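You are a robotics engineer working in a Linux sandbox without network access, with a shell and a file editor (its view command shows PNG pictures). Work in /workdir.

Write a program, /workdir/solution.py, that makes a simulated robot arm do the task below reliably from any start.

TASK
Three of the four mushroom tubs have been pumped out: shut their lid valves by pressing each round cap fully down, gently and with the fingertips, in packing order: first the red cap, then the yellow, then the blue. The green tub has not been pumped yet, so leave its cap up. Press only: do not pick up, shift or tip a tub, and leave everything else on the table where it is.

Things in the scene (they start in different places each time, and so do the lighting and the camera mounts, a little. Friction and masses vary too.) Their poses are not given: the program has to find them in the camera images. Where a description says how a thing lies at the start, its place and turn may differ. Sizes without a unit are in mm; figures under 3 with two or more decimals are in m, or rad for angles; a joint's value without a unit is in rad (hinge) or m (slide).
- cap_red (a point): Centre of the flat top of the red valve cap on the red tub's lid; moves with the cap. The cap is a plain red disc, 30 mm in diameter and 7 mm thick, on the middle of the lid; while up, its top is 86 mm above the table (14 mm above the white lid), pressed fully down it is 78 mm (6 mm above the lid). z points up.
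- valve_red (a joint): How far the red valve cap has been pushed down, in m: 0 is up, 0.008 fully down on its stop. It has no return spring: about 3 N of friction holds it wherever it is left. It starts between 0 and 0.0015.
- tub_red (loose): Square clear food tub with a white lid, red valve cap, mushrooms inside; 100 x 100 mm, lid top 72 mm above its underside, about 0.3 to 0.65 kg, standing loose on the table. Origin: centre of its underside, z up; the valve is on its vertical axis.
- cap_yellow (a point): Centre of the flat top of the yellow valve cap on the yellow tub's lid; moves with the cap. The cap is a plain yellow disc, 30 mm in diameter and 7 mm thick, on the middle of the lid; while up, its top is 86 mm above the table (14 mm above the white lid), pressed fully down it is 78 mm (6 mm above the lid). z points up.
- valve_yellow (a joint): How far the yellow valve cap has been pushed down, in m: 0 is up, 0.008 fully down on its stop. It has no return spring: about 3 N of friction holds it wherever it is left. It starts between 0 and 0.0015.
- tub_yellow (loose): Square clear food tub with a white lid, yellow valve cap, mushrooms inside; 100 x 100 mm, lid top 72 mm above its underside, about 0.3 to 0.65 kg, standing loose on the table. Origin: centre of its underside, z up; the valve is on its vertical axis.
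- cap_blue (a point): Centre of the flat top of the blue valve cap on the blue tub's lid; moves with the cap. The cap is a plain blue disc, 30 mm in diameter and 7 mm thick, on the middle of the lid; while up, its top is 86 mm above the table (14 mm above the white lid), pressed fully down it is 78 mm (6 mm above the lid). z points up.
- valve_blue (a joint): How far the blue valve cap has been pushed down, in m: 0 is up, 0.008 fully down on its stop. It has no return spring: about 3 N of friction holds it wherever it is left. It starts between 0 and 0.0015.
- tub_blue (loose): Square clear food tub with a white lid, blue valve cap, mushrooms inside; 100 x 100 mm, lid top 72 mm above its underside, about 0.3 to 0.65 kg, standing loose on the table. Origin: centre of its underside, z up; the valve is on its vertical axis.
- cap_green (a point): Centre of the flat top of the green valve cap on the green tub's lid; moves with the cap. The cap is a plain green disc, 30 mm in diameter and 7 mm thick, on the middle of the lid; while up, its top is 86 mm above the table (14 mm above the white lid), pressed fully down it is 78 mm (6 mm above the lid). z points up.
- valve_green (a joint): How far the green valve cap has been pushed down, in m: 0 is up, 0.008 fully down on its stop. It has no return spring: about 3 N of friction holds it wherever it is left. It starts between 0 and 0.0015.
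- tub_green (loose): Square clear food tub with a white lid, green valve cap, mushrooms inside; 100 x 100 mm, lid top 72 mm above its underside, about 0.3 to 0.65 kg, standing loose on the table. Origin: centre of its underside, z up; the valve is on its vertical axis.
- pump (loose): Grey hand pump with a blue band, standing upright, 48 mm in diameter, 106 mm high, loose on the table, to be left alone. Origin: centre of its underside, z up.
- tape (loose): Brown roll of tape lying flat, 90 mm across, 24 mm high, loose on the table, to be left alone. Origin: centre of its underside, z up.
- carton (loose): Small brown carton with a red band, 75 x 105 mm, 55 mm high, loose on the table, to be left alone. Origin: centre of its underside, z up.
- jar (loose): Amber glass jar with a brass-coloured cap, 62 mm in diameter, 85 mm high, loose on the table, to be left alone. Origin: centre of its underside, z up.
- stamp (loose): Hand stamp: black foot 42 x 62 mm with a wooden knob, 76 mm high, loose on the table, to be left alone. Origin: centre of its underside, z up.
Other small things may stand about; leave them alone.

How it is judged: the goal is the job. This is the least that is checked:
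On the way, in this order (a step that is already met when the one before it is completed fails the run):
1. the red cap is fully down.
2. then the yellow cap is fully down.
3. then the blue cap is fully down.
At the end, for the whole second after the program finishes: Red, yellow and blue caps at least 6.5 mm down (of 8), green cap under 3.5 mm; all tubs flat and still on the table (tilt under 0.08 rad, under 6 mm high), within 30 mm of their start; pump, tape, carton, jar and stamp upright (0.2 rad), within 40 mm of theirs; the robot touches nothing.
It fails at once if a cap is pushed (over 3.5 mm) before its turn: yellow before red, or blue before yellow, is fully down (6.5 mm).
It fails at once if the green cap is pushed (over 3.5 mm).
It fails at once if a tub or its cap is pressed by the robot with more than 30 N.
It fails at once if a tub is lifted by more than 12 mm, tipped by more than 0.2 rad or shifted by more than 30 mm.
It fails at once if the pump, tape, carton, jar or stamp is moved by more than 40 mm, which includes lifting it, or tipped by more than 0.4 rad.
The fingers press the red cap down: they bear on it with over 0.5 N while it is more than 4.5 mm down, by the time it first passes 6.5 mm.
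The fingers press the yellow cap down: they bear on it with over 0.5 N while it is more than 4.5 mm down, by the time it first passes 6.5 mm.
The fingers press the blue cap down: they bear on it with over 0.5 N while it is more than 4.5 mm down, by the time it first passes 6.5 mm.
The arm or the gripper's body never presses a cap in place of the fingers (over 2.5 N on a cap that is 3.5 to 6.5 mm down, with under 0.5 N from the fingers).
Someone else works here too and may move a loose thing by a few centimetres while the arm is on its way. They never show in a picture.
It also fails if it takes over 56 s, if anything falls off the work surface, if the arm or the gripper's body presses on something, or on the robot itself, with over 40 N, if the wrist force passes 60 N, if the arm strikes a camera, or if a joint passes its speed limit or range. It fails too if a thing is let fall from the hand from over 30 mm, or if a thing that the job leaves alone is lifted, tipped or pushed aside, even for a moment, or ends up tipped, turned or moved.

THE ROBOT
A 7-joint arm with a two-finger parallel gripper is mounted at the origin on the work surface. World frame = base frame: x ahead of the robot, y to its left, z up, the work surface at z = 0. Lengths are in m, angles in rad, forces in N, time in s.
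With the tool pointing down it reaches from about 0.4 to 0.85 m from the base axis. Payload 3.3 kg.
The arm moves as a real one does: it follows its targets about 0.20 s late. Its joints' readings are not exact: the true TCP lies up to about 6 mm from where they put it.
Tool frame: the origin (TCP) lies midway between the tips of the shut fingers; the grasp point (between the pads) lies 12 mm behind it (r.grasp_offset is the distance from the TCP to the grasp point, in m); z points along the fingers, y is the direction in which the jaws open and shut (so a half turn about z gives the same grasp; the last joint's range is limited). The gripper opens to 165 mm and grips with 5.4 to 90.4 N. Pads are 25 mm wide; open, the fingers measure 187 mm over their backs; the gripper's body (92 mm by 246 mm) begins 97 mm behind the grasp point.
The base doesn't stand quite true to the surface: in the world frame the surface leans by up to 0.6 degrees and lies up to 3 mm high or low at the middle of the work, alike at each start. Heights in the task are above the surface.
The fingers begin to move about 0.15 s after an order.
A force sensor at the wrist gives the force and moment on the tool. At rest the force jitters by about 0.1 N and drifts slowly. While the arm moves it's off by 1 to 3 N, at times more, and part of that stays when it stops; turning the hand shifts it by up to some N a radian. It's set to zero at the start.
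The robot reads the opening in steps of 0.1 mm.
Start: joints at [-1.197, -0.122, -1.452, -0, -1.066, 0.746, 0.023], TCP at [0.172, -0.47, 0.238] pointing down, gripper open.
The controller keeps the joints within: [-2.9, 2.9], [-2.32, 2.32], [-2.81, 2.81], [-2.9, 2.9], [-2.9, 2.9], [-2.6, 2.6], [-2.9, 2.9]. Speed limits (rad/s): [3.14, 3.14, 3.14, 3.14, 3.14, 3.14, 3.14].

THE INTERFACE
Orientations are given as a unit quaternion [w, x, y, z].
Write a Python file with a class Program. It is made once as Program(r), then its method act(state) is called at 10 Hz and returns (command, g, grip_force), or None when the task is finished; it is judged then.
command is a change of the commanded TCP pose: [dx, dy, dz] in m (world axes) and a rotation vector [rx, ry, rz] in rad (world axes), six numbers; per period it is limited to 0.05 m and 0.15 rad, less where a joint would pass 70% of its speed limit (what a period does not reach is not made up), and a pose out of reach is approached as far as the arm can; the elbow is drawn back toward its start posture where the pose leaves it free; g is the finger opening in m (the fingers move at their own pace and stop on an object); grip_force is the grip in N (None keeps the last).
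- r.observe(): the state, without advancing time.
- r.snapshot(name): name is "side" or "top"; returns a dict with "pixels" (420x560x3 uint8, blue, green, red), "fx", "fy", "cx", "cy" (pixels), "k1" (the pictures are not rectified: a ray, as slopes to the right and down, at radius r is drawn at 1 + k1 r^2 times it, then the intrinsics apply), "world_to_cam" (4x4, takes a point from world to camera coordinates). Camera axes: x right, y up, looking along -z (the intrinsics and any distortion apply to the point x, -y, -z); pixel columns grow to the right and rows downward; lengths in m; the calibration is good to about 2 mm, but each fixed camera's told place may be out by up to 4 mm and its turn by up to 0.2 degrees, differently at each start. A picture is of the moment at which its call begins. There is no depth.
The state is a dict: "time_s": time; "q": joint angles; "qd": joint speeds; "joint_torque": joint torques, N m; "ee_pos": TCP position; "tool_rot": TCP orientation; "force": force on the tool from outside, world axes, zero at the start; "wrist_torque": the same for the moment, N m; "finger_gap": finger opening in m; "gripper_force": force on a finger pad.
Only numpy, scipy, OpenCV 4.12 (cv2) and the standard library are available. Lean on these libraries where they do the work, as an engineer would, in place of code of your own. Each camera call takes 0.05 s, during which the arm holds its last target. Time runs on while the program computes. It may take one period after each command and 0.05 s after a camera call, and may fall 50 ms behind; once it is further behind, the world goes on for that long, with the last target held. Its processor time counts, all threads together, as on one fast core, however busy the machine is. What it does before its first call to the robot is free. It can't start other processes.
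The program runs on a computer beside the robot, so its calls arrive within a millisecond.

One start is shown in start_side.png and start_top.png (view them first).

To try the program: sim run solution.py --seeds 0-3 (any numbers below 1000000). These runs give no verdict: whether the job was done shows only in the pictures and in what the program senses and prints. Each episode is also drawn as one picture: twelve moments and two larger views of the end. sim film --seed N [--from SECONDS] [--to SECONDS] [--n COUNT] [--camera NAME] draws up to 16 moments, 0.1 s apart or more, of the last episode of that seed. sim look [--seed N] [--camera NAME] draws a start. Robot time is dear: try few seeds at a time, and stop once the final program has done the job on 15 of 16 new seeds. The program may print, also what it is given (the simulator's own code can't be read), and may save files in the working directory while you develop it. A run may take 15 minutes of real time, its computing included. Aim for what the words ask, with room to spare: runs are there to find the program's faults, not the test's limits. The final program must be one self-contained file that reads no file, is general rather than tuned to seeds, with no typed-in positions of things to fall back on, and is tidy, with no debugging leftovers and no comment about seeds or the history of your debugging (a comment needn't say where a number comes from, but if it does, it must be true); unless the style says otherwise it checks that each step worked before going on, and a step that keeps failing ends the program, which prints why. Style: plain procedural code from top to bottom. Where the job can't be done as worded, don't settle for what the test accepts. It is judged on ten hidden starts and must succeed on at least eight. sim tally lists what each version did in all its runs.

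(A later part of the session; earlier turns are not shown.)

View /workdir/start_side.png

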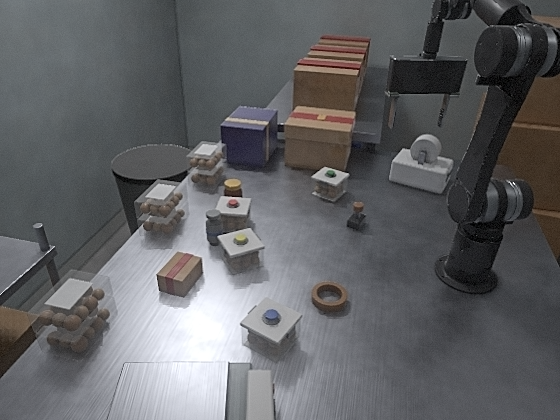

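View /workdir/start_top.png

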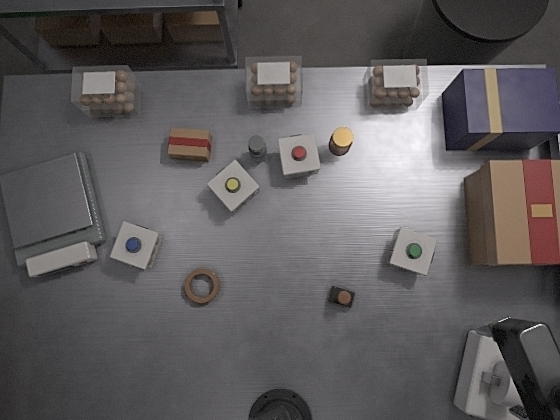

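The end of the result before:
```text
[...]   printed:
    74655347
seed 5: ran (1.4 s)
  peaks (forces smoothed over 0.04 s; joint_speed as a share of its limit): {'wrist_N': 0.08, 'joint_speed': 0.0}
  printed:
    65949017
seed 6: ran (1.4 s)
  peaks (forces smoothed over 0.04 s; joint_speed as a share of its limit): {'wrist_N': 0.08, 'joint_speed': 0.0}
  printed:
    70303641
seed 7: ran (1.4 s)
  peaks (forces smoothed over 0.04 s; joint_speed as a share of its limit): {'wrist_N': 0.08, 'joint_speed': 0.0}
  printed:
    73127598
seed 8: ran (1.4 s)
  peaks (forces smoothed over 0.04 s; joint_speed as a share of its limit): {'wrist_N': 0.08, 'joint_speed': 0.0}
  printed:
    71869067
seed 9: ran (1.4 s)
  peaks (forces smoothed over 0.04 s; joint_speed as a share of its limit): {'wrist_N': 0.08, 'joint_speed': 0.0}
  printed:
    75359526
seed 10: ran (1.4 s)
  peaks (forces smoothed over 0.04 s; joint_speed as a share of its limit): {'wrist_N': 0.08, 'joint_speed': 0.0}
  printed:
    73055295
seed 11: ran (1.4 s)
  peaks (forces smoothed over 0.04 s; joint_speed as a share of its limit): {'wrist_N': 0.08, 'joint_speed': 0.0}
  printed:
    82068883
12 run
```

```bash
cd /workdir; cat > m.py <<'E'
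import pickle,glob,cv2,numpy as np,os
fs=sorted(glob.glob('data/s*.pkl'),key=os.path.getmtime)
D=[pickle.load(open(f,'rb')) for f in fs]
for c in('top','side'):
    im=[d[c]['pixels'] for d in D]
    cv2.imwrite(f'pics/m_{c}.png',np.vstack([np.hstack(im[i:i+3]) for i in range(0,12,3)]))
D=[pickle.load(open(f'data/h{i}.pkl','rb')) for i in (1,2,3)]
cv2.imwrite('pics/h.png',np.vstack([np.hstack([d[c]['pixels'] for d in D]) for c in('top','side')]))
E
python3 m.py
```

View /workdir/pics/m_top.png

View /workdir/pics/m_side.png

View /workdir/pics/h.png

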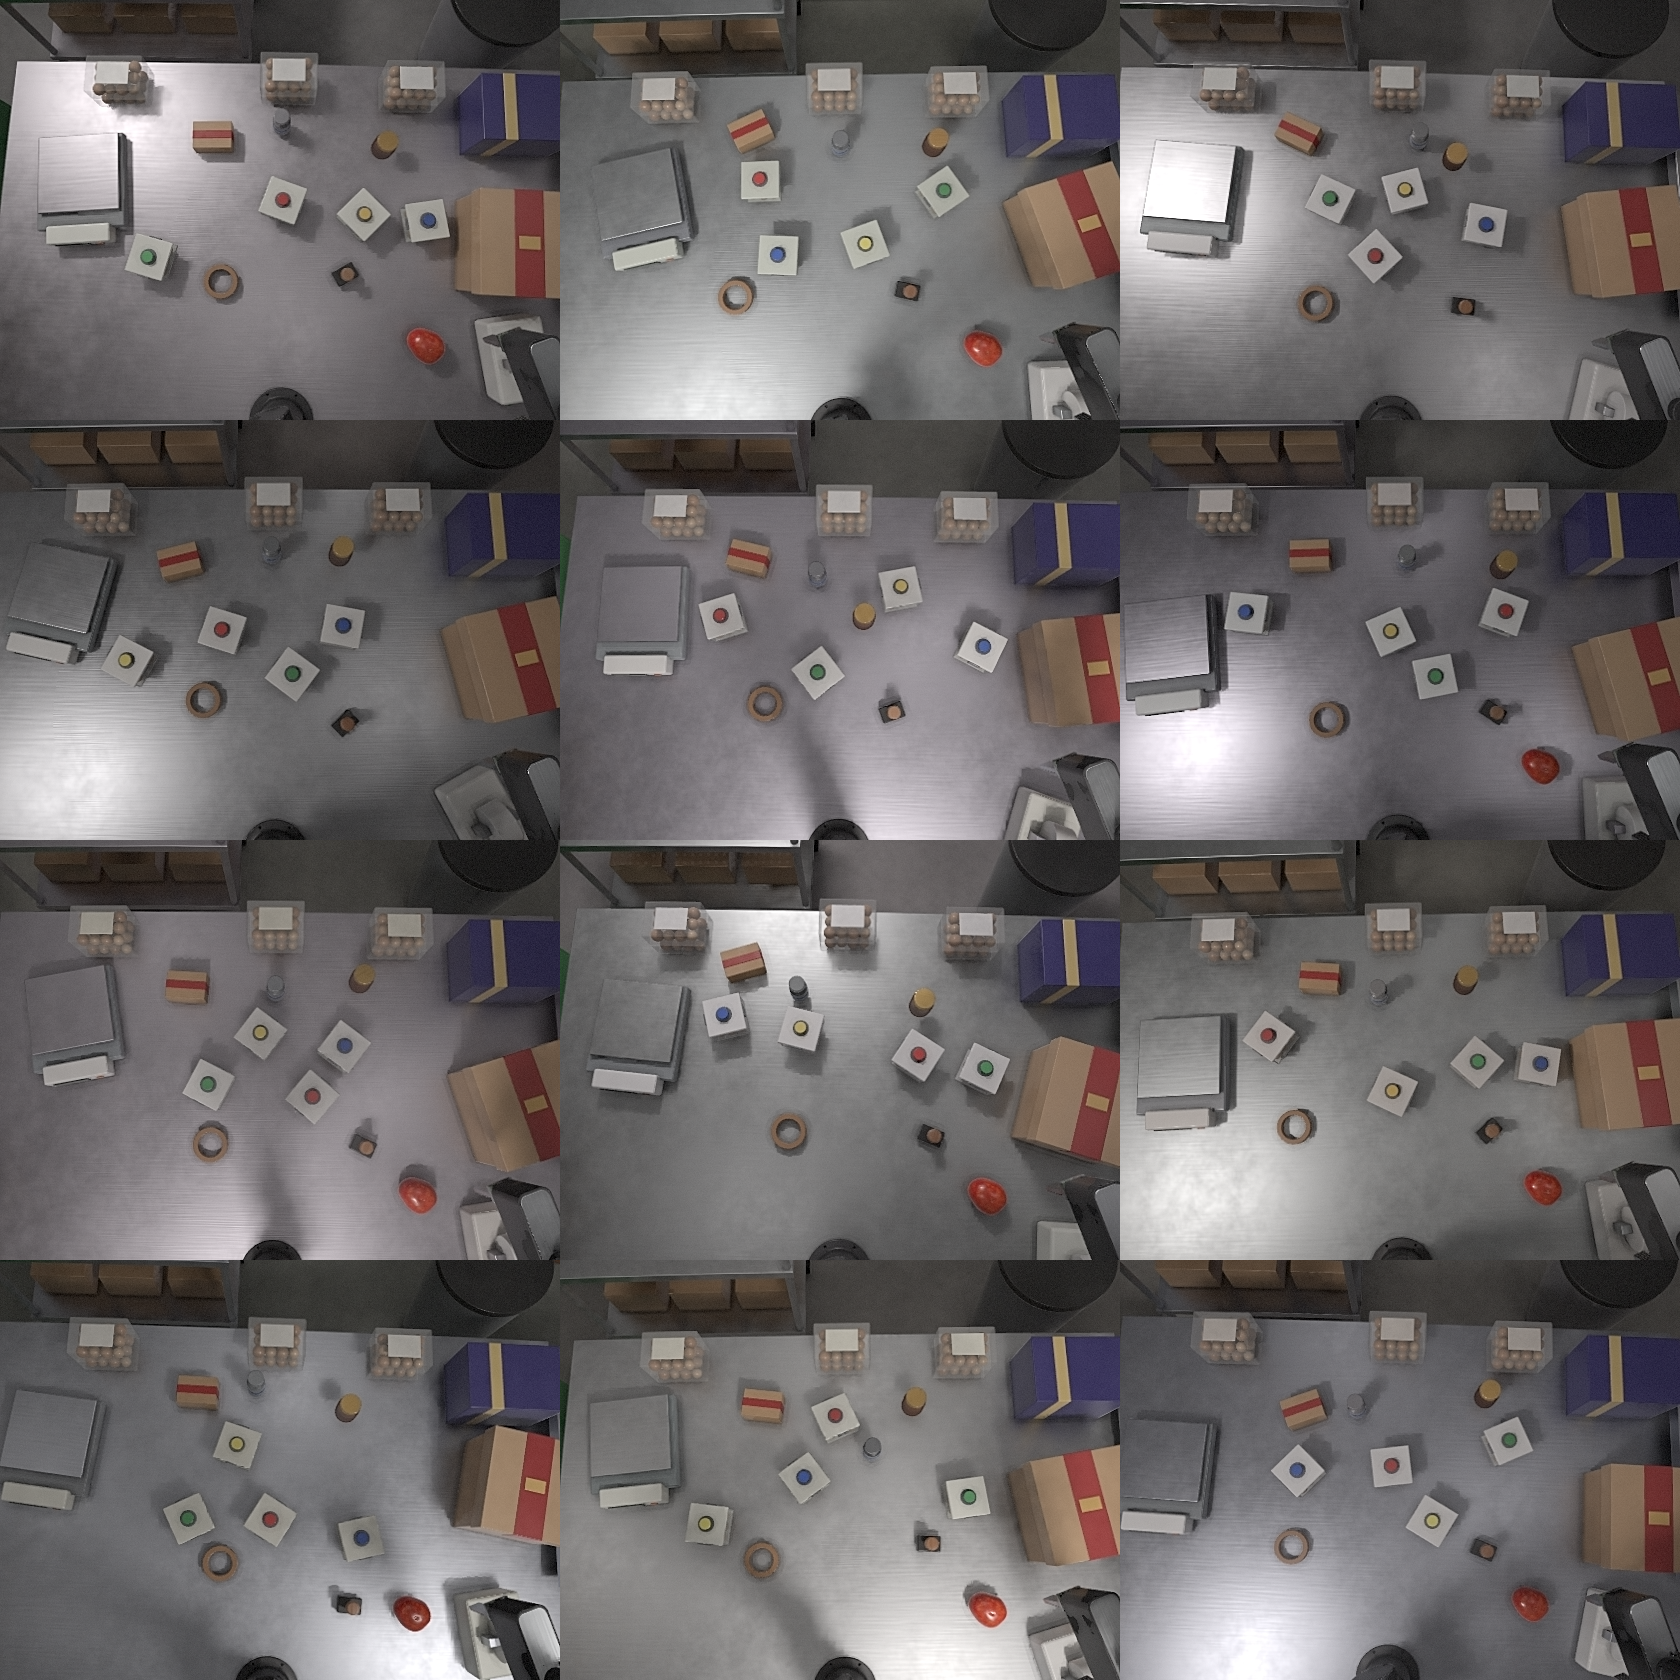

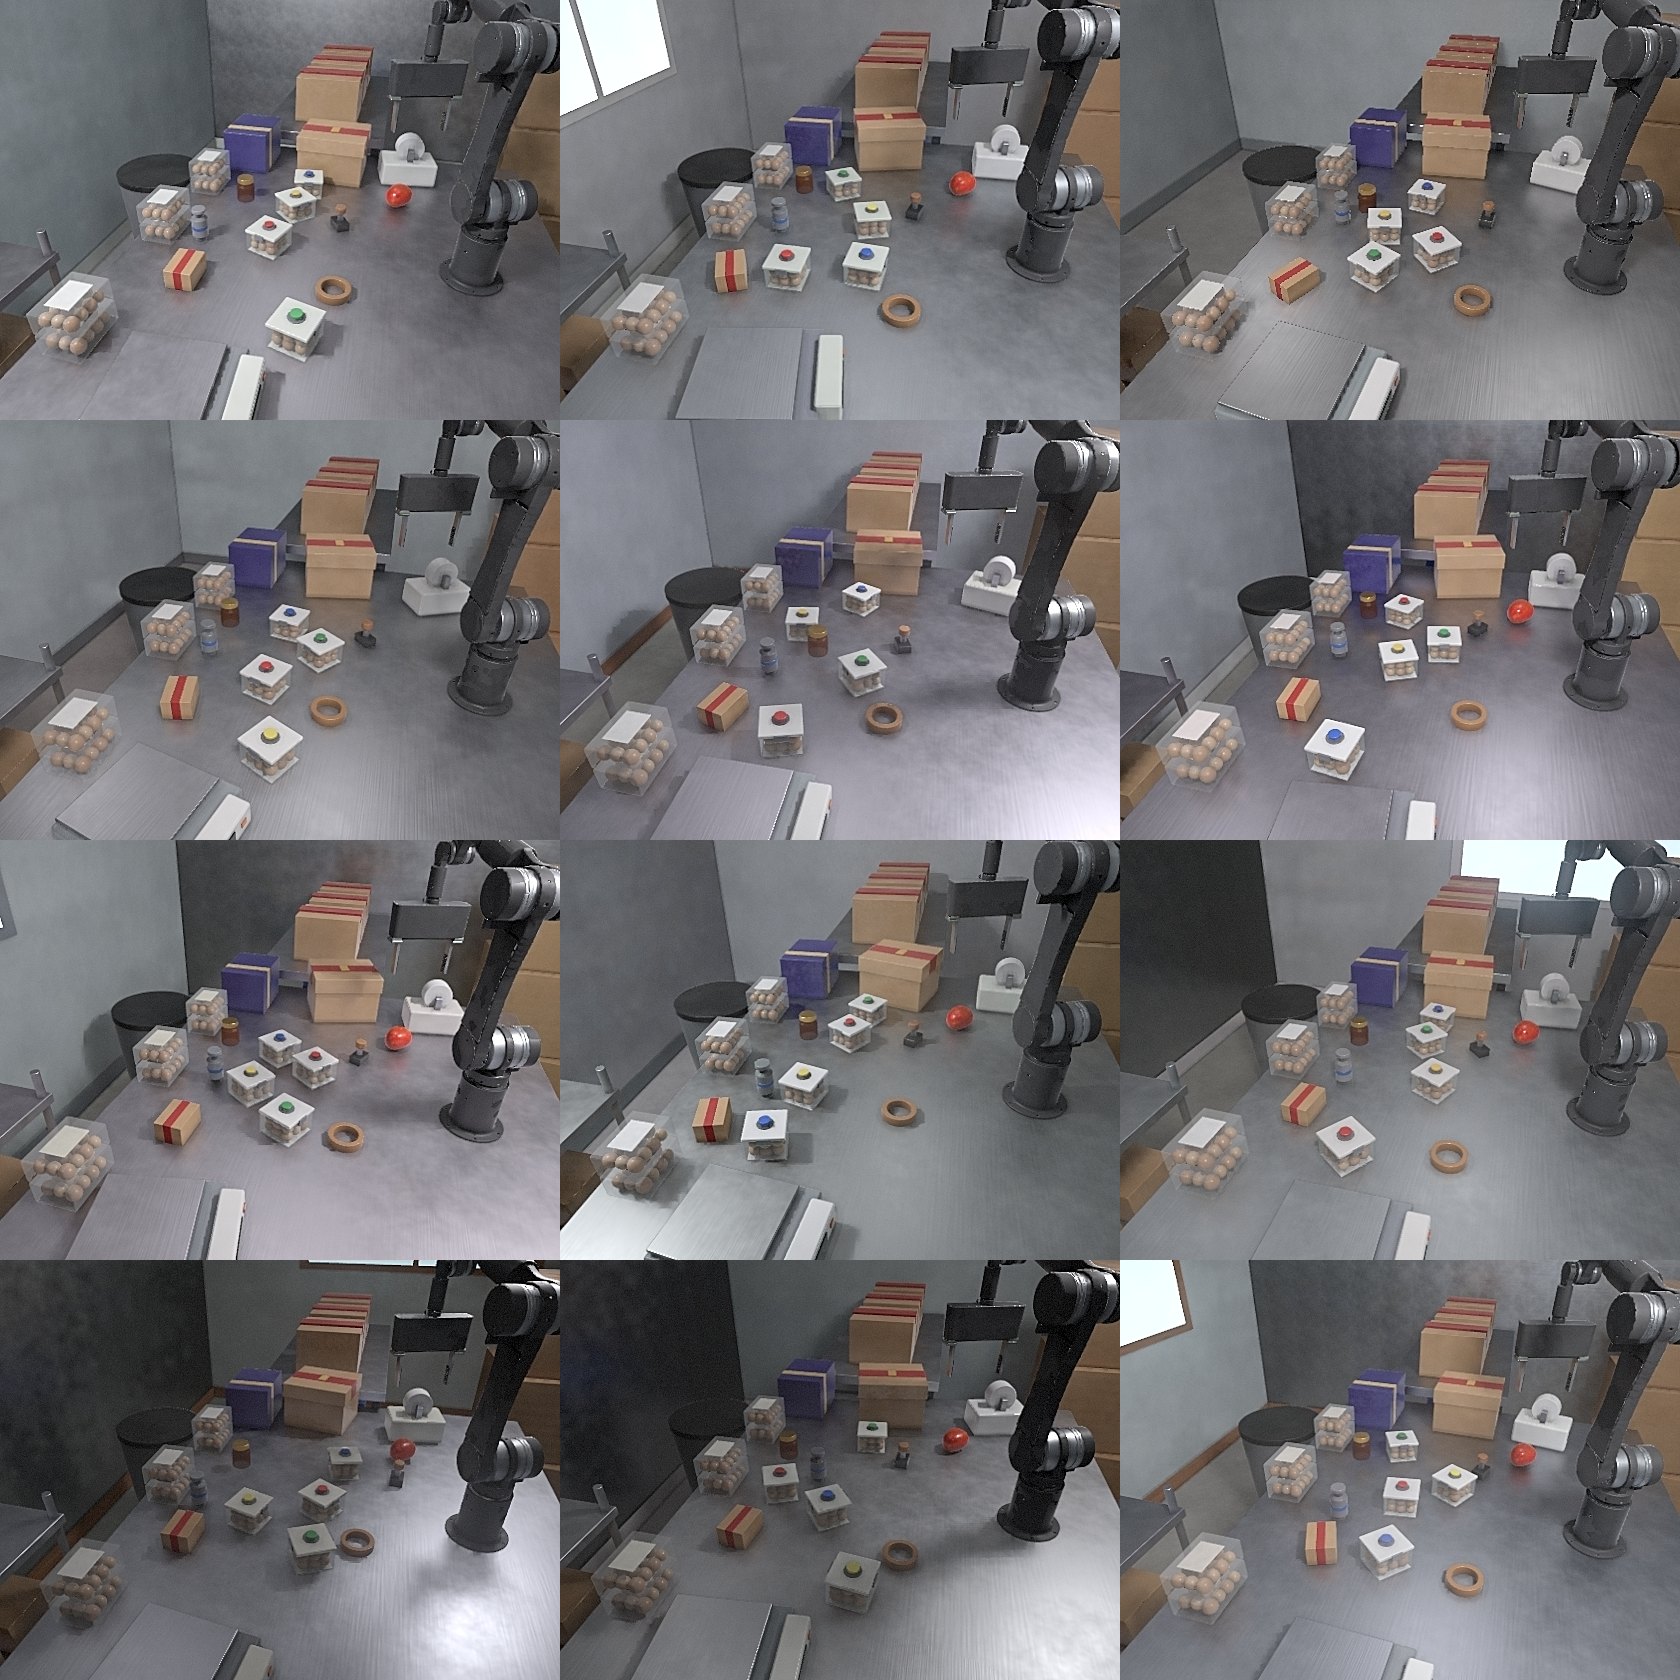

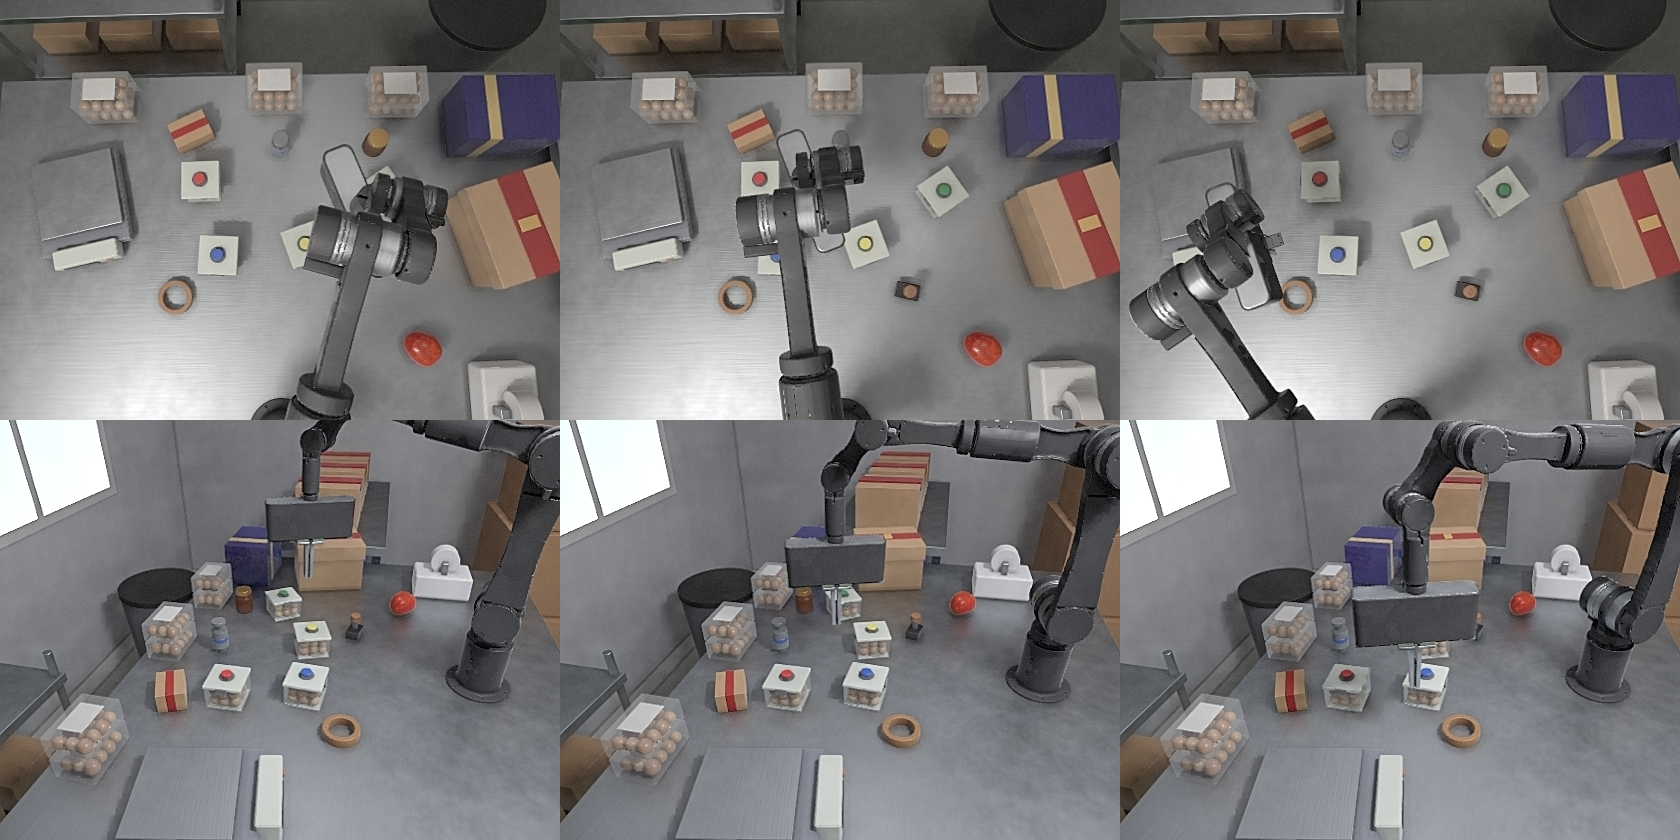

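```bash
cd /workdir; cat > vis.py <<'E'
import cv2
import numpy as np

CAP_RADIUS = 0.015
CAP_UP_Z = 0.086
LID_Z = 0.072
HUES = {"red": (0, 11), "yellow": (28, 10), "blue": (111, 12), "green": (70, 18)}


def camera_model(shot):
    matrix = np.array([[shot["fx"], 0, shot["cx"]], [0, shot["fy"], shot["cy"]], [0, 0, 1]])
    pose = np.diag([1.0, -1.0, -1.0]) @ np.asarray(shot["world_to_cam"])[:3]
    return matrix, np.array([shot["k1"], 0, 0, 0]), pose[:, :3].copy(), pose[:, 3].copy()


def to_pixels(shot, points):
    matrix, distortion, turn, shift = camera_model(shot)
    return cv2.projectPoints(points, cv2.Rodrigues(turn)[0], shift, matrix, distortion)[0][:, 0]


def to_plane(shot, pixels, z):
    matrix, distortion, turn, shift = camera_model(shot)
    slopes = cv2.undistortPoints(np.asarray(pixels, float).reshape(-1, 1, 2), matrix, distortion)[:, 0]
    rays = np.c_[slopes, np.ones(len(slopes))] @ turn
    eye = -turn.T @ shift
    return (eye + rays * ((z - eye[2]) / rays[:, 2:]))[:, :2]


def cands(shot, colour):
    image = cv2.GaussianBlur(shot["pixels"], (0, 0), 0.7)
    hue, sat, val = cv2.split(cv2.cvtColor(image, cv2.COLOR_BGR2HSV).astype(np.float32))
    middle, width = HUES[colour]
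    chroma = sat*val/255
    mask = (np.abs((hue - middle + 90) % 180 - 90) <= width) & (sat > 65) & (chroma > 14)
    count, labels, stats, _ = cv2.connectedComponentsWithStats(mask.astype(np.uint8))
    out=[]
    for i in range(1,count):
        if not 10<=stats[i,4]<=500: continue
        rows,cols=np.nonzero(labels==i)
        c=chroma[rows,cols]; k=c>0.5*np.percentile(c,90)
        rows,cols=rows[k],cols[k]
        if k.sum()<6: continue
        pts=to_plane(shot,np.c_[cols,rows],CAP_UP_Z-0.003)
        xy=pts.mean(0); rad=2*np.sqrt(np.abs(np.linalg.eigvalsh(np.cov(pts.T))))
        a=np.linspace(0,2*np.pi,32,endpoint=False)
        ring=to_pixels(shot,np.c_[xy[0]+.04*np.cos(a),xy[1]+.04*np.sin(a),np.full(32,LID_Z)])
        u,v=np.clip(np.rint(ring),0,[559,419]).astype(int).T
        vv=np.median(val[rows,cols])
        white=np.mean((sat[v,u]<55)&(val[v,u]>0.7*vv))
        out.append(dict(xy=xy,rad=rad,white=white,px=(cols.mean(),rows.mean()),h=np.median((hue[rows,cols]-middle+90)%180-90),s=np.median(sat[rows,cols]),v=vv,ls=np.median(sat[v,u]),lv=np.median(val[v,u]),n=len(rows)))
    return out
E
cat > t.py <<'E'
import pickle,glob,os
from vis import *
np.set_printoptions(precision=1,suppress=True)
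fs=sorted(glob.glob('data/s*.pkl'),key=os.path.getmtime)
D=[pickle.load(open(f,'rb')) for f in fs]
rows=[]
for n,d in enumerate(D):
  row=[]
  for col in ('red','yellow','blue'):
    for cam in ('top','side'):
        cs=[c for c in cands(d[cam],col) if c['white']>.4 and .006<c['rad'][0] and c['rad'][1]<.04]
        cs.sort(key=lambda c:-c['white']+20*abs(c['rad']-.015).sum())
        for j,c in enumerate(cs): print(n,col,cam,'   ***' if j else '',c['xy']*1e3,c['rad']*1e3,*[f"{k}={c[k]:.2f}" if k=='white' else f"{k}={c[k]:.0f}" for k in ('white','h','s','v','ls','lv','n')])
        row.append(cv2.resize(cv2.getRectSubPix(d[cam]['pixels'],(50,40),cs[0]['px']),None,fx=4,fy=4,interpolation=cv2.INTER_CUBIC))
  rows.append(np.hstack(row))
cv2.imwrite('pics/caps.png',np.vstack([rows[i] for i in (0,3,4,7,9,10)]))
# box height
d=D[0]
for z in np.arange(.1,.22,.01): print(round(z,2),to_plane(d['top'],[[472,294]],z)*1e3,to_plane(d['side'],[[370,142]],z)*1e3)
E
python3 t.py
```

View /workdir/pics/caps.png

```text
0 red top  [568.1   6.1] [14.6 14.6] white=1.00 h=0 s=117 v=131 ls=12 lv=168 n=100
0 red top    *** [ 706.4 -239.9] [11.6 30.4] white=0.75 h=9 s=74 v=70 ls=12 lv=108 n=61
0 red side  [567.5   7.1] [13.2 18.3] white=1.00 h=0 s=109 v=169 ls=3 lv=220 n=47
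0 red side    *** [ 375.4 -125.3] [15.5 24.4] white=0.66 h=11 s=80 v=129 ls=26 lv=122 n=39
0 yellow top  [ 536.3 -203.8] [14.5 15.2] white=1.00 h=-7 s=92 v=160 ls=14 lv=163 n=105
0 yellow top    *** [ 727.7 -265.3] [21.4 22.3] white=0.75 h=-10 s=121 v=121 ls=13 lv=101 n=209
0 yellow side  [ 534.  -200.2] [10.6 19. ] white=0.94 h=-6 s=83 v=207 ls=5 lv=217 n=27
0 blue top  [ 523.1 -366.7] [13.4 14.2] white=1.00 h=2 s=104 v=111 ls=14 lv=161 n=90
0 blue side  [ 520.7 -359.5] [12.1 18.8] white=0.91 h=2 s=93 v=129 ls=5 lv=213 n=23
0 blue side    *** [ 648.3 -179.6] [ 8.5 17.7] white=0.66 h=12 s=70 v=86 ls=41 lv=94 n=16
0 blue side    *** [747.6  88.9] [11.7 19.5] white=0.62 h=1 s=80 v=131 ls=16 lv=98 n=44
1 red top  [645.2 205.6] [14.5 14.8] white=1.00 h=1 s=124 v=160 ls=14 lv=182 n=97
1 red top    *** [ 350.1 -172.5] [15.3 15.8] white=0.97 h=11 s=88 v=126 ls=0 lv=117 n=121
1 red top    *** [ 711.4 -242.3] [14.  29.2] white=0.72 h=10 s=82 v=79 ls=2 lv=126 n=125
1 red side  [645.8 204.2] [13.6 16.9] white=1.00 h=0 s=127 v=174 ls=5 lv=204 n=67
1 red side    *** [ 351.1 -151.4] [15.3 30. ] white=0.56 h=11 s=85 v=132 ls=16 lv=99 n=75
1 red side    *** [922.6 654.6] [ 6.4 19.3] white=0.47 h=11 s=72 v=62 ls=64 lv=73 n=51
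1 yellow top  [471.  -64.1] [14.5 14.7] white=1.00 h=-2 s=82 v=196 ls=14 lv=182 n=104
1 yellow side  [472.7 -64.2] [11.1 15.7] white=1.00 h=0 s=80 v=209 ls=6 lv=202 n=32
1 blue top  [447.5 158.2] [14.1 14.2] white=1.00 h=1 s=110 v=155 ls=13 lv=190 n=98
1 blue side  [449.5 153.7] [14.3 17.5] white=1.00 h=1 s=126 v=175 ls=6 lv=213 n=73
1 blue side    *** [711.   64.2] [12.3 20.4] white=0.88 h=0 s=82 v=123 ls=20 lv=99 n=46
2 red top  [444.1  48.3] [14.3 14.8] white=1.00 h=0 s=116 v=116 ls=8 lv=157 n=104
2 red top    *** [ 323.2 -179.4] [15.  18.7] white=1.00 h=11 s=96 v=98 ls=5 lv=104 n=79
2 red top    *** [ 687.7 -140.4] [13.7 30. ] white=0.72 h=9 s=93 v=53 ls=8 lv=96 n=88
2 red side  [445.1  56. ] [13.7 19.4] white=1.00 h=0 s=123 v=148 ls=4 lv=201 n=63
2 yellow top  [616.8 -24.7] [14.2 14.8] white=1.00 h=-6 s=93 v=156 ls=8 lv=158 n=96
2 yellow side  [616.  -14.2] [13.4 18.8] white=1.00 h=-5 s=93 v=194 ls=4 lv=203 n=47
2 blue top  [ 528.9 -235.1] [13.9 14.8] white=1.00 h=3 s=120 v=101 ls=8 lv=151 n=96
2 blue top    *** [ 759.2 -645.9] [ 6.4 13.8] white=0.44 h=12 s=103 v=69 ls=70 lv=67 n=23
2 blue side  [ 529.6 -220.6] [12.9 18.3] white=0.97 h=3 s=107 v=126 ls=4 lv=197 n=32
2 blue side    *** [735.1  21.2] [ 9.4 17.5] white=1.00 h=1 s=77 v=104 ls=7 lv=102 n=28
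3 red top  [562.2 132.4] [14.3 14.8] white=1.00 h=0 s=126 v=112 ls=11 lv=138 n=104
3 red top    *** [ 327.1 -176.7] [16.3 16.9] white=1.00 h=11 s=96 v=85 ls=3 lv=101 n=148
3 red side  [555.6 137.7] [13.6 17.9] white=1.00 h=-1 s=123 v=168 ls=4 lv=203 n=67
3 red side    *** [ 321.2 -146.8] [16.1 34.9] white=0.59 h=11 s=94 v=134 ls=24 lv=104 n=83
3 red side    *** [-160.8 -550.6] [ 7.2 34.5] white=0.59 h=11 s=70 v=93 ls=40 lv=92 n=10
3 yellow top  [486.  371.7] [14.8 15.1] white=1.00 h=-3 s=86 v=149 ls=10 lv=150 n=111
3 yellow top    *** [ 776.6 -179.3] [24.7 26.3] white=0.66 h=-10 s=119 v=109 ls=8 lv=88 n=289
3 yellow side  [479.7 371.1] [13.9 16. ] white=1.00 h=-3 s=94 v=213 ls=2 lv=212 n=112
3 blue top  [ 570.7 -173.6] [14.1 14.7] white=1.00 h=2 s=115 v=93 ls=10 lv=135 n=101
3 blue side  [ 563.  -159.3] [12.7 21.5] white=0.97 h=2 s=114 v=136 ls=4 lv=199 n=41
3 blue side    *** [732.9  85.3] [11.7 20.5] white=0.88 h=0 s=83 v=123 ls=8 lv=104 n=46
3 blue side    *** [ 699.7 -590.2] [10.9 30.4] white=0.53 h=10 s=70 v=90 ls=40 lv=92 n=23
4 red top  [597.  317.3] [14.6 14.9] white=1.00 h=0 s=114 v=132 ls=11 lv=166 n=98
4 red top    *** [ 355.  -131.6] [16.5 18.4] white=0.81 h=11 s=76 v=156 ls=9 lv=147 n=68
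4 red top    *** [575.2 -52.8] [11.5 27.7] white=0.72 h=8 s=71 v=87 ls=10 lv=134 n=61
4 red top    *** [ 480.4 -472.6] [10.8 11.3] white=0.44 h=11 s=68 v=104 ls=61 lv=102 n=24
4 red top    *** [ 349.7 -511.1] [ 6.5 10.5] white=0.47 h=11 s=66 v=114 ls=60 lv=112 n=18
4 red side  [598.1 324. ] [14.  16.5] white=1.00 h=-1 s=114 v=159 ls=4 lv=191 n=99
4 red side    *** [ 358.3 -101.7] [11.9 20.9] white=0.75 h=10 s=78 v=152 ls=17 lv=124 n=47
4 red side    *** [588.8  21.3] [31.1 33.4] white=0.75 h=6 s=87 v=87 ls=28 lv=96 n=199
4 red side    *** [372.5 255. ] [26.7 38.7] white=0.50 h=11 s=81 v=100 ls=54 lv=138 n=185
4 yellow top  [ 680.3 -154.1] [14.6 15.1] white=1.00 h=-6 s=88 v=163 ls=11 lv=167 n=98
4 yellow top    *** [606.7 -58.6] [21.4 22.5] white=0.78 h=-10 s=121 v=147 ls=12 lv=116 n=219
4 yellow side  [ 681.  -135.7] [10.2 16.6] white=0.94 h=-5 s=82 v=182 ls=4 lv=192 n=26
4 yellow side    *** [608.  -44.8] [19.5 24.3] white=0.53 h=-10 s=106 v=122 ls=42 lv=109 n=86
4 blue top  [ 523.2 -364. ] [14.1 14.4] white=1.00 h=2 s=103 v=143 ls=9 lv=191 n=97
4 blue side  [687.5 143.1] [ 8.3 16. ] white=1.00 h=2 s=75 v=105 ls=20 lv=110 n=31
4 blue side    *** [ 526.9 -343.9] [12.4 20.2] white=0.91 h=3 s=90 v=148 ls=3 lv=221 n=29
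5 red top  [ 596.8 -283.6] [14.1 14.8] white=1.00 h=0 s=130 v=98 ls=6 lv=133 n=97
5 red top    *** [ 340.4 -248.6] [15.1 17.3] white=0.94 h=11 s=81 v=86 ls=11 lv=101 n=68
5 red top    *** [ 705.8 -268.6] [ 6.8 24.7] white=0.75 h=9 s=82 v=54 ls=13 lv=78 n=35
5 red top    *** [332.1 199.1] [ 7.5 29.7] white=0.81 h=11 s=86 v=56 ls=12 lv=118 n=29
5 red top    *** [991.7 504.8] [ 6.3 10.1] white=0.41 h=11 s=71 v=52 ls=56 lv=53 n=14
5 red side  [ 597.2 -273.9] [13.2 21.9] white=0.94 h=-1 s=109 v=148 ls=4 lv=214 n=34
5 red side    *** [ 216.5 -128.3] [17.6 27.4] white=0.75 h=-4 s=69 v=125 ls=36 lv=116 n=87
5 red side    *** [910.7 662.5] [6.4 8. ] white=0.66 h=11 s=69 v=104 ls=20 lv=122 n=29
5 red side    *** [ 340.7 -228. ] [21.4 39.4] white=0.56 h=11 s=78 v=140 ls=54 lv=129 n=108
5 red side    *** [-186.7 -541.4] [ 9.7 36.8] white=0.41 h=11 s=67 v=110 ls=56 lv=110 n=15
5 yellow top  [548.4  13.5] [14.3 14.4] white=1.00 h=-6 s=94 v=137 ls=5 lv=143 n=99
5 yellow top    *** [ 729.5 -292.9] [24.1 25.4] white=0.56 h=-9 s=122 v=97 ls=14 lv=70 n=268
5 yellow side  [548.4  19.4] [12.  18.7] white=1.00 h=-5 s=86 v=210 ls=3 lv=224 n=47
5 blue top  [602.5 385. ] [14.2 14.5] white=1.00 h=2 s=113 v=109 ls=5 lv=151 n=97
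5 blue top    *** [ 810.9 -457.6] [ 6.3 12.9] white=0.41 h=12 s=82 v=61 ls=85 lv=57 n=17
5 blue side  [602.5 385.5] [13.9 16.4] white=1.00 h=1 s=134 v=192 ls=4 lv=230 n=106
5 blue side    *** [716.4  46.6] [12.  20.2] white=0.47 h=2 s=83 v=137 ls=22 lv=94 n=41
5 blue side    *** [ 568.4 -609.8] [15.6 37. ] white=0.66 h=5 s=146 v=46 ls=31 lv=66 n=41
5 blue side    *** [ 643.5 -172.7] [ 6.3 25.5] white=0.56 h=12 s=71 v=85 ls=53 lv=96 n=10
6 red top  [447.8 -99. ] [14.2 14.8] white=1.00 h=0 s=100 v=118 ls=11 lv=146 n=105
6 red top    *** [ 325.1 -231.9] [14.4 15.6] white=0.94 h=11 s=80 v=127 ls=11 lv=138 n=114
6 red top    *** [360.6 170.1] [ 6.7 18.1] white=0.78 h=11 s=70 v=115 ls=12 lv=133 n=19
6 red top    *** [353.4 129.1] [ 7.5 23.8] white=0.84 h=11 s=71 v=118 ls=12 lv=132 n=41
6 red top    *** [ 735.1 -217. ] [13.9 27.2] white=0.75 h=8 s=72 v=77 ls=12 lv=107 n=76
6 red top    *** [319.6 121.4] [ 6.6 20.6] white=0.75 h=11 s=72 v=119 ls=12 lv=143 n=30
6 red top    *** [1036.5  153.5] [ 7.8 14.9] white=0.53 h=11 s=78 v=51 ls=51 lv=50 n=17
6 red top    *** [319.2 178.1] [ 7.9 30.3] white=0.81 h=11 s=78 v=83 ls=12 lv=136 n=31
6 red side  [449.4 -96.8] [13.7 19.3] white=1.00 h=-1 s=118 v=145 ls=4 lv=196 n=47
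6 red side    *** [ 450.3 -310.4] [ 6.2 15. ] white=0.62 h=11 s=69 v=114 ls=48 lv=135 n=10
6 red side    *** [ 645.9 -900.7] [12.4 36.7] white=0.44 h=11 s=73 v=93 ls=60 lv=104 n=19
6 yellow top  [608.3  34.9] [14.6 15. ] white=1.00 h=-5 s=84 v=143 ls=11 lv=141 n=104
6 yellow top    *** [ 763.7 -232.4] [19.6 21.4] white=0.75 h=-10 s=110 v=111 ls=18 lv=96 n=184
6 yellow side  [610.2  39.5] [12.7 17.7] white=1.00 h=-4 s=89 v=186 ls=3 lv=188 n=49
6 yellow side    *** [ 763.1 -223.6] [19.1 27.1] white=0.50 h=-9 s=114 v=91 ls=55 lv=89 n=63
6 blue top  [ 577.8 -180.3] [12.8 13.3] white=1.00 h=4 s=86 v=103 ls=10 lv=146 n=81
6 blue side  [ 577.1 -174.1] [13.3 19.6] white=0.97 h=2 s=114 v=125 ls=4 lv=191 n=38
6 blue side    *** [701.2  71. ] [ 8.8 17.8] white=0.91 h=2 s=78 v=93 ls=15 lv=103 n=32
6 blue side    *** [ 796.6 -339.7] [14.3 22.6] white=0.47 h=12 s=92 v=76 ls=58 lv=87 n=24
6 blue side    *** [ 580.4 -620.5] [ 8.3 33.7] white=0.69 h=6 s=98 v=52 ls=29 lv=84 n=19
7 red top  [ 549.6 -189.3] [14.3 14.7] white=1.00 h=0 s=125 v=140 ls=6 lv=167 n=102
7 red top    *** [ 347.2 -228. ] [14.6 16.4] white=0.91 h=11 s=87 v=103 ls=3 lv=88 n=127
7 red side  [ 552.7 -183.5] [12.7 19.9] white=0.97 h=-1 s=104 v=155 ls=5 lv=203 n=37
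7 red side    *** [ 671.2 -114.6] [29.3 36.2] white=0.78 h=7 s=90 v=74 ls=22 lv=90 n=146
7 yellow top  [610.4 112.1] [14.4 14.7] white=1.00 h=-5 s=81 v=175 ls=6 lv=178 n=99
7 yellow top    *** [ 694.4 -203.4] [25.9 26.6] white=0.75 h=-9 s=111 v=149 ls=6 lv=126 n=316
7 yellow side  [613.9 117.7] [12.4 16.2] white=1.00 h=-2 s=86 v=205 ls=6 lv=214 n=51
7 yellow side    *** [-223.  -162.7] [ 7.6 20.4] white=0.50 h=-10 s=97 v=63 ls=54 lv=68 n=16
7 blue top  [642.  314.5] [14.1 14.6] white=1.00 h=3 s=110 v=135 ls=6 lv=179 n=94
7 blue side  [645.6 316.7] [13.8 16.6] white=1.00 h=1 s=129 v=177 ls=6 lv=219 n=89
7 blue side    *** [692.5 192.5] [ 9.9 18.8] white=0.94 h=-1 s=80 v=94 ls=11 lv=117 n=47
8 red top  [614.3 334.5] [14.5 15.7] white=1.00 h=1 s=114 v=122 ls=16 lv=162 n=103
8 red top    *** [ 353.  -236.8] [10.9 17.3] white=0.97 h=11 s=92 v=104 ls=5 lv=106 n=48
8 red top    *** [ 724.9 -172.2] [13.  28.1] white=0.75 h=10 s=80 v=61 ls=7 lv=104 n=102
8 red side  [607.8 343.3] [13.9 15.6] white=1.00 h=0 s=112 v=163 ls=4 lv=202 n=90
8 yellow top  [461.9  14.2] [14.4 15.2] white=1.00 h=-8 s=97 v=160 ls=18 lv=156 n=107
8 yellow top    *** [ 760.2 -192.2] [24.8 25.4] white=0.66 h=-10 s=121 v=116 ls=10 lv=98 n=267
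8 yellow side  [458.3  27.8] [12.7 17.7] white=1.00 h=-7 s=85 v=195 ls=4 lv=198 n=50
8 yellow side    *** [ 748.6 -155. ] [22.6 29.8] white=0.50 h=-10 s=98 v=116 ls=45 lv=100 n=93
8 blue top  [ 521.7 -368.2] [14.  14.2] white=1.00 h=3 s=99 v=100 ls=17 lv=148 n=93
8 blue top    *** [ 723.7 -466.1] [ 8.6 13. ] white=0.75 h=12 s=68 v=73 ls=13 lv=74 n=20
8 blue side  [ 517.4 -337.2] [10.5 16.6] white=0.97 h=5 s=82 v=124 ls=7 lv=193 n=19
8 blue side    *** [692.5 128.9] [ 8.3 19.6] white=1.00 h=0 s=76 v=121 ls=11 lv=114 n=31
9 red top  [432.9   1.6] [14.1 14.6] white=1.00 h=0 s=124 v=121 ls=17 lv=150 n=103
9 red top    *** [ 222.1 -205. ] [12.6 15.3] white=0.88 h=11 s=78 v=121 ls=6 lv=179 n=91
9 red side  [430.8  -3.5] [13.2 17.1] white=1.00 h=0 s=108 v=111 ls=9 lv=143 n=49
9 red side    *** [ 861.1 -288.8] [ 9.3 14.1] white=0.78 h=11 s=68 v=76 ls=28 lv=94 n=12
9 red side    *** [ 272.5 -648.9] [13.6 28.5] white=0.78 h=9 s=82 v=52 ls=12 lv=66 n=23
9 red side    *** [993.9 416. ] [ 6.8 16.8] white=0.66 h=11 s=123 v=60 ls=13 lv=56 n=27
9 red side    *** [975.1 370.7] [ 9.2 18.9] white=0.59 h=11 s=106 v=50 ls=16 lv=59 n=35
9 red side    *** [983.7 325.9] [ 8.6 23.3] white=0.66 h=11 s=119 v=42 ls=17 lv=53 n=33
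9 red side    *** [971.1 444.2] [ 9.2 10.7] white=0.56 h=11 s=115 v=57 ls=22 lv=78 n=24
9 red side    *** [999.5 346. ] [6.5 9.4] white=0.62 h=11 s=104 v=54 ls=18 lv=47 n=17
9 red side    *** [-242.4 -222.5] [13.2 18.1] white=0.44 h=11 s=67 v=61 ls=59 lv=63 n=19
9 red side    *** [ 536.9 -369.2] [ 8.2 20.2] white=0.44 h=11 s=69 v=59 ls=59 lv=55 n=11
9 red side    *** [ 706.4 -123. ] [29.5 35.5] white=0.75 h=6 s=82 v=52 ls=32 lv=62 n=134
9 yellow top  [622.9  91.9] [14.7 15.3] white=1.00 h=-3 s=87 v=143 ls=18 lv=142 n=106
9 yellow top    *** [ 736.5 -199.5] [25.5 25.7] white=0.75 h=-10 s=116 v=133 ls=6 lv=124 n=291
9 yellow side  [620.4  90.3] [12.6 16.8] white=1.00 h=-3 s=89 v=128 ls=10 lv=131 n=51
9 yellow side    *** [ 730.7 -189.3] [21.5 26.7] white=0.41 h=-10 s=108 v=94 ls=34 lv=68 n=74
9 blue top  [ 391.2 -228.9] [14. 14.] white=1.00 h=2 s=106 v=91 ls=17 lv=132 n=98
9 blue top    *** [ 759.9 -538.5] [ 7.1 10.1] white=0.47 h=12 s=101 v=88 ls=53 lv=73 n=24
9 blue side  [ 389.1 -229.4] [11.8 15.4] white=1.00 h=4 s=86 v=74 ls=8 lv=126 n=26
10 red top  [703.9  18.6] [14.6 15.2] white=1.00 h=1 s=114 v=124 ls=16 lv=168 n=97
10 red top    *** [ 713.8 -179.1] [13.7 28.5] white=0.75 h=9 s=82 v=78 ls=8 lv=131 n=113
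10 red side  [710.9  21.9] [13.  17.9] white=1.00 h=0 s=107 v=91 ls=6 lv=133 n=47
10 red side    *** [318.1 317.5] [ 7.6 13.1] white=0.84 h=11 s=72 v=72 ls=7 lv=88 n=18
10 red side    *** [ 375.  -201.2] [15.5 30. ] white=0.75 h=11 s=86 v=100 ls=12 lv=84 n=44
10 red side    *** [320.6 257.9] [ 9. 25.] white=0.72 h=11 s=76 v=60 ls=24 lv=94 n=51
10 yellow top  [421.3 352.6] [14.9 15.9] white=1.00 h=-1 s=86 v=145 ls=17 lv=143 n=113
10 yellow top    *** [ 750.8 -195.2] [24.4 25.4] white=0.78 h=-10 s=119 v=136 ls=10 lv=125 n=266
10 yellow side  [429.3 350.3] [13.4 15.2] white=1.00 h=0 s=88 v=115 ls=5 lv=116 n=98
10 yellow side    *** [ 750.2 -182.2] [19.5 25.8] white=0.47 h=-10 s=104 v=73 ls=58 lv=61 n=60
10 blue top  [539.9 100.4] [14.  14.2] white=1.00 h=2 s=119 v=126 ls=16 lv=159 n=92
10 blue side  [547.4  99.6] [14.1 17.3] white=1.00 h=2 s=117 v=102 ls=4 lv=128 n=62
10 blue side    *** [ 941.6 -669. ] [16.3 19.3] white=0.41 h=12 s=81 v=70 ls=74 lv=67 n=12
11 red top  [549.4   4.2] [14.4 14.7] white=1.00 h=0 s=106 v=126 ls=8 lv=163 n=100
11 red top    *** [ 338.2 -243.2] [14.5 15. ] white=0.91 h=10 s=83 v=106 ls=10 lv=102 n=107
11 red top    *** [ 726.  -228.7] [14.6 28.5] white=0.75 h=8 s=78 v=61 ls=10 lv=100 n=103
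11 red side  [547.1  15.8] [12.8 17.7] white=1.00 h=-1 s=86 v=166 ls=2 lv=211 n=47
11 red side    *** [1172.1 -374.5] [13.6 17.2] white=0.50 h=11 s=68 v=92 ls=8 lv=82 n=11
11 red side    *** [1169.8  265.4] [20.6 34.5] white=0.88 h=11 s=90 v=104 ls=21 lv=96 n=140
11 red side    *** [316.2 317.3] [12.  24.8] white=0.53 h=11 s=75 v=112 ls=46 lv=152 n=39
11 red side    *** [ 725.5 -151.2] [26.2 39.3] white=0.78 h=6 s=82 v=89 ls=40 lv=90 n=132
11 yellow top  [ 411.2 -103.5] [13.9 14.5] white=1.00 h=-2 s=80 v=167 ls=8 lv=163 n=98
11 yellow top    *** [ 757.4 -250.8] [21.2 22.3] white=0.41 h=-10 s=123 v=128 ls=10 lv=81 n=190
11 yellow side  [409.9 -90.4] [ 9.7 17.9] white=1.00 h=0 s=77 v=214 ls=2 lv=217 n=31
11 blue top  [531.6 246.6] [13.5 14.2] white=1.00 h=2 s=101 v=126 ls=8 lv=169 n=90
11 blue top    *** [ 906.9 -651.5] [ 7.9 16.4] white=0.47 h=12 s=105 v=65 ls=77 lv=60 n=28
11 blue top    *** [ 740.5 -670.3] [ 6.7 12.6] white=0.41 h=12 s=100 v=71 ls=92 lv=72 n=16
11 blue top    *** [ 892.  -516.8] [ 7.6 10.8] white=0.41 h=12 s=96 v=73 ls=75 lv=72 n=16
11 blue side  [528.7 255.2] [12.9 13.7] white=1.00 h=3 s=84 v=181 ls=4 lv=216 n=62
11 blue side    *** [ 889.3 -517.1] [11.8 37.3] white=0.47 h=12 s=89 v=101 ls=60 lv=105 n=19
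0.1 [[ 338.9 -466.4]] [[ 329.3 -693.4]]
0.11 [[ 339.4 -462.3]] [[ 328.7 -666.4]]
0.12 [[ 339.9 -458.2]] [[ 328.1 -639.4]]
0.13 [[ 340.4 -454.1]] [[ 327.4 -612.3]]
0.14 [[ 340.9 -450.1]] [[ 326.8 -585.3]]
0.15 [[ 341.4 -446. ]] [[ 326.2 -558.3]]
0.16 [[ 341.9 -441.9]] [[ 325.6 -531.2]]
0.17 [[ 342.4 -437.8]] [[ 324.9 -504.2]]
0.18 [[ 342.9 -433.7]] [[ 324.3 -477.1]]
0.19 [[ 343.4 -429.6]] [[ 323.7 -450.1]]
0.2 [[ 343.9 -425.5]] [[ 323.1 -423.1]]
0.21 [[ 344.4 -421.4]] [[ 322.4 -396. ]]
```

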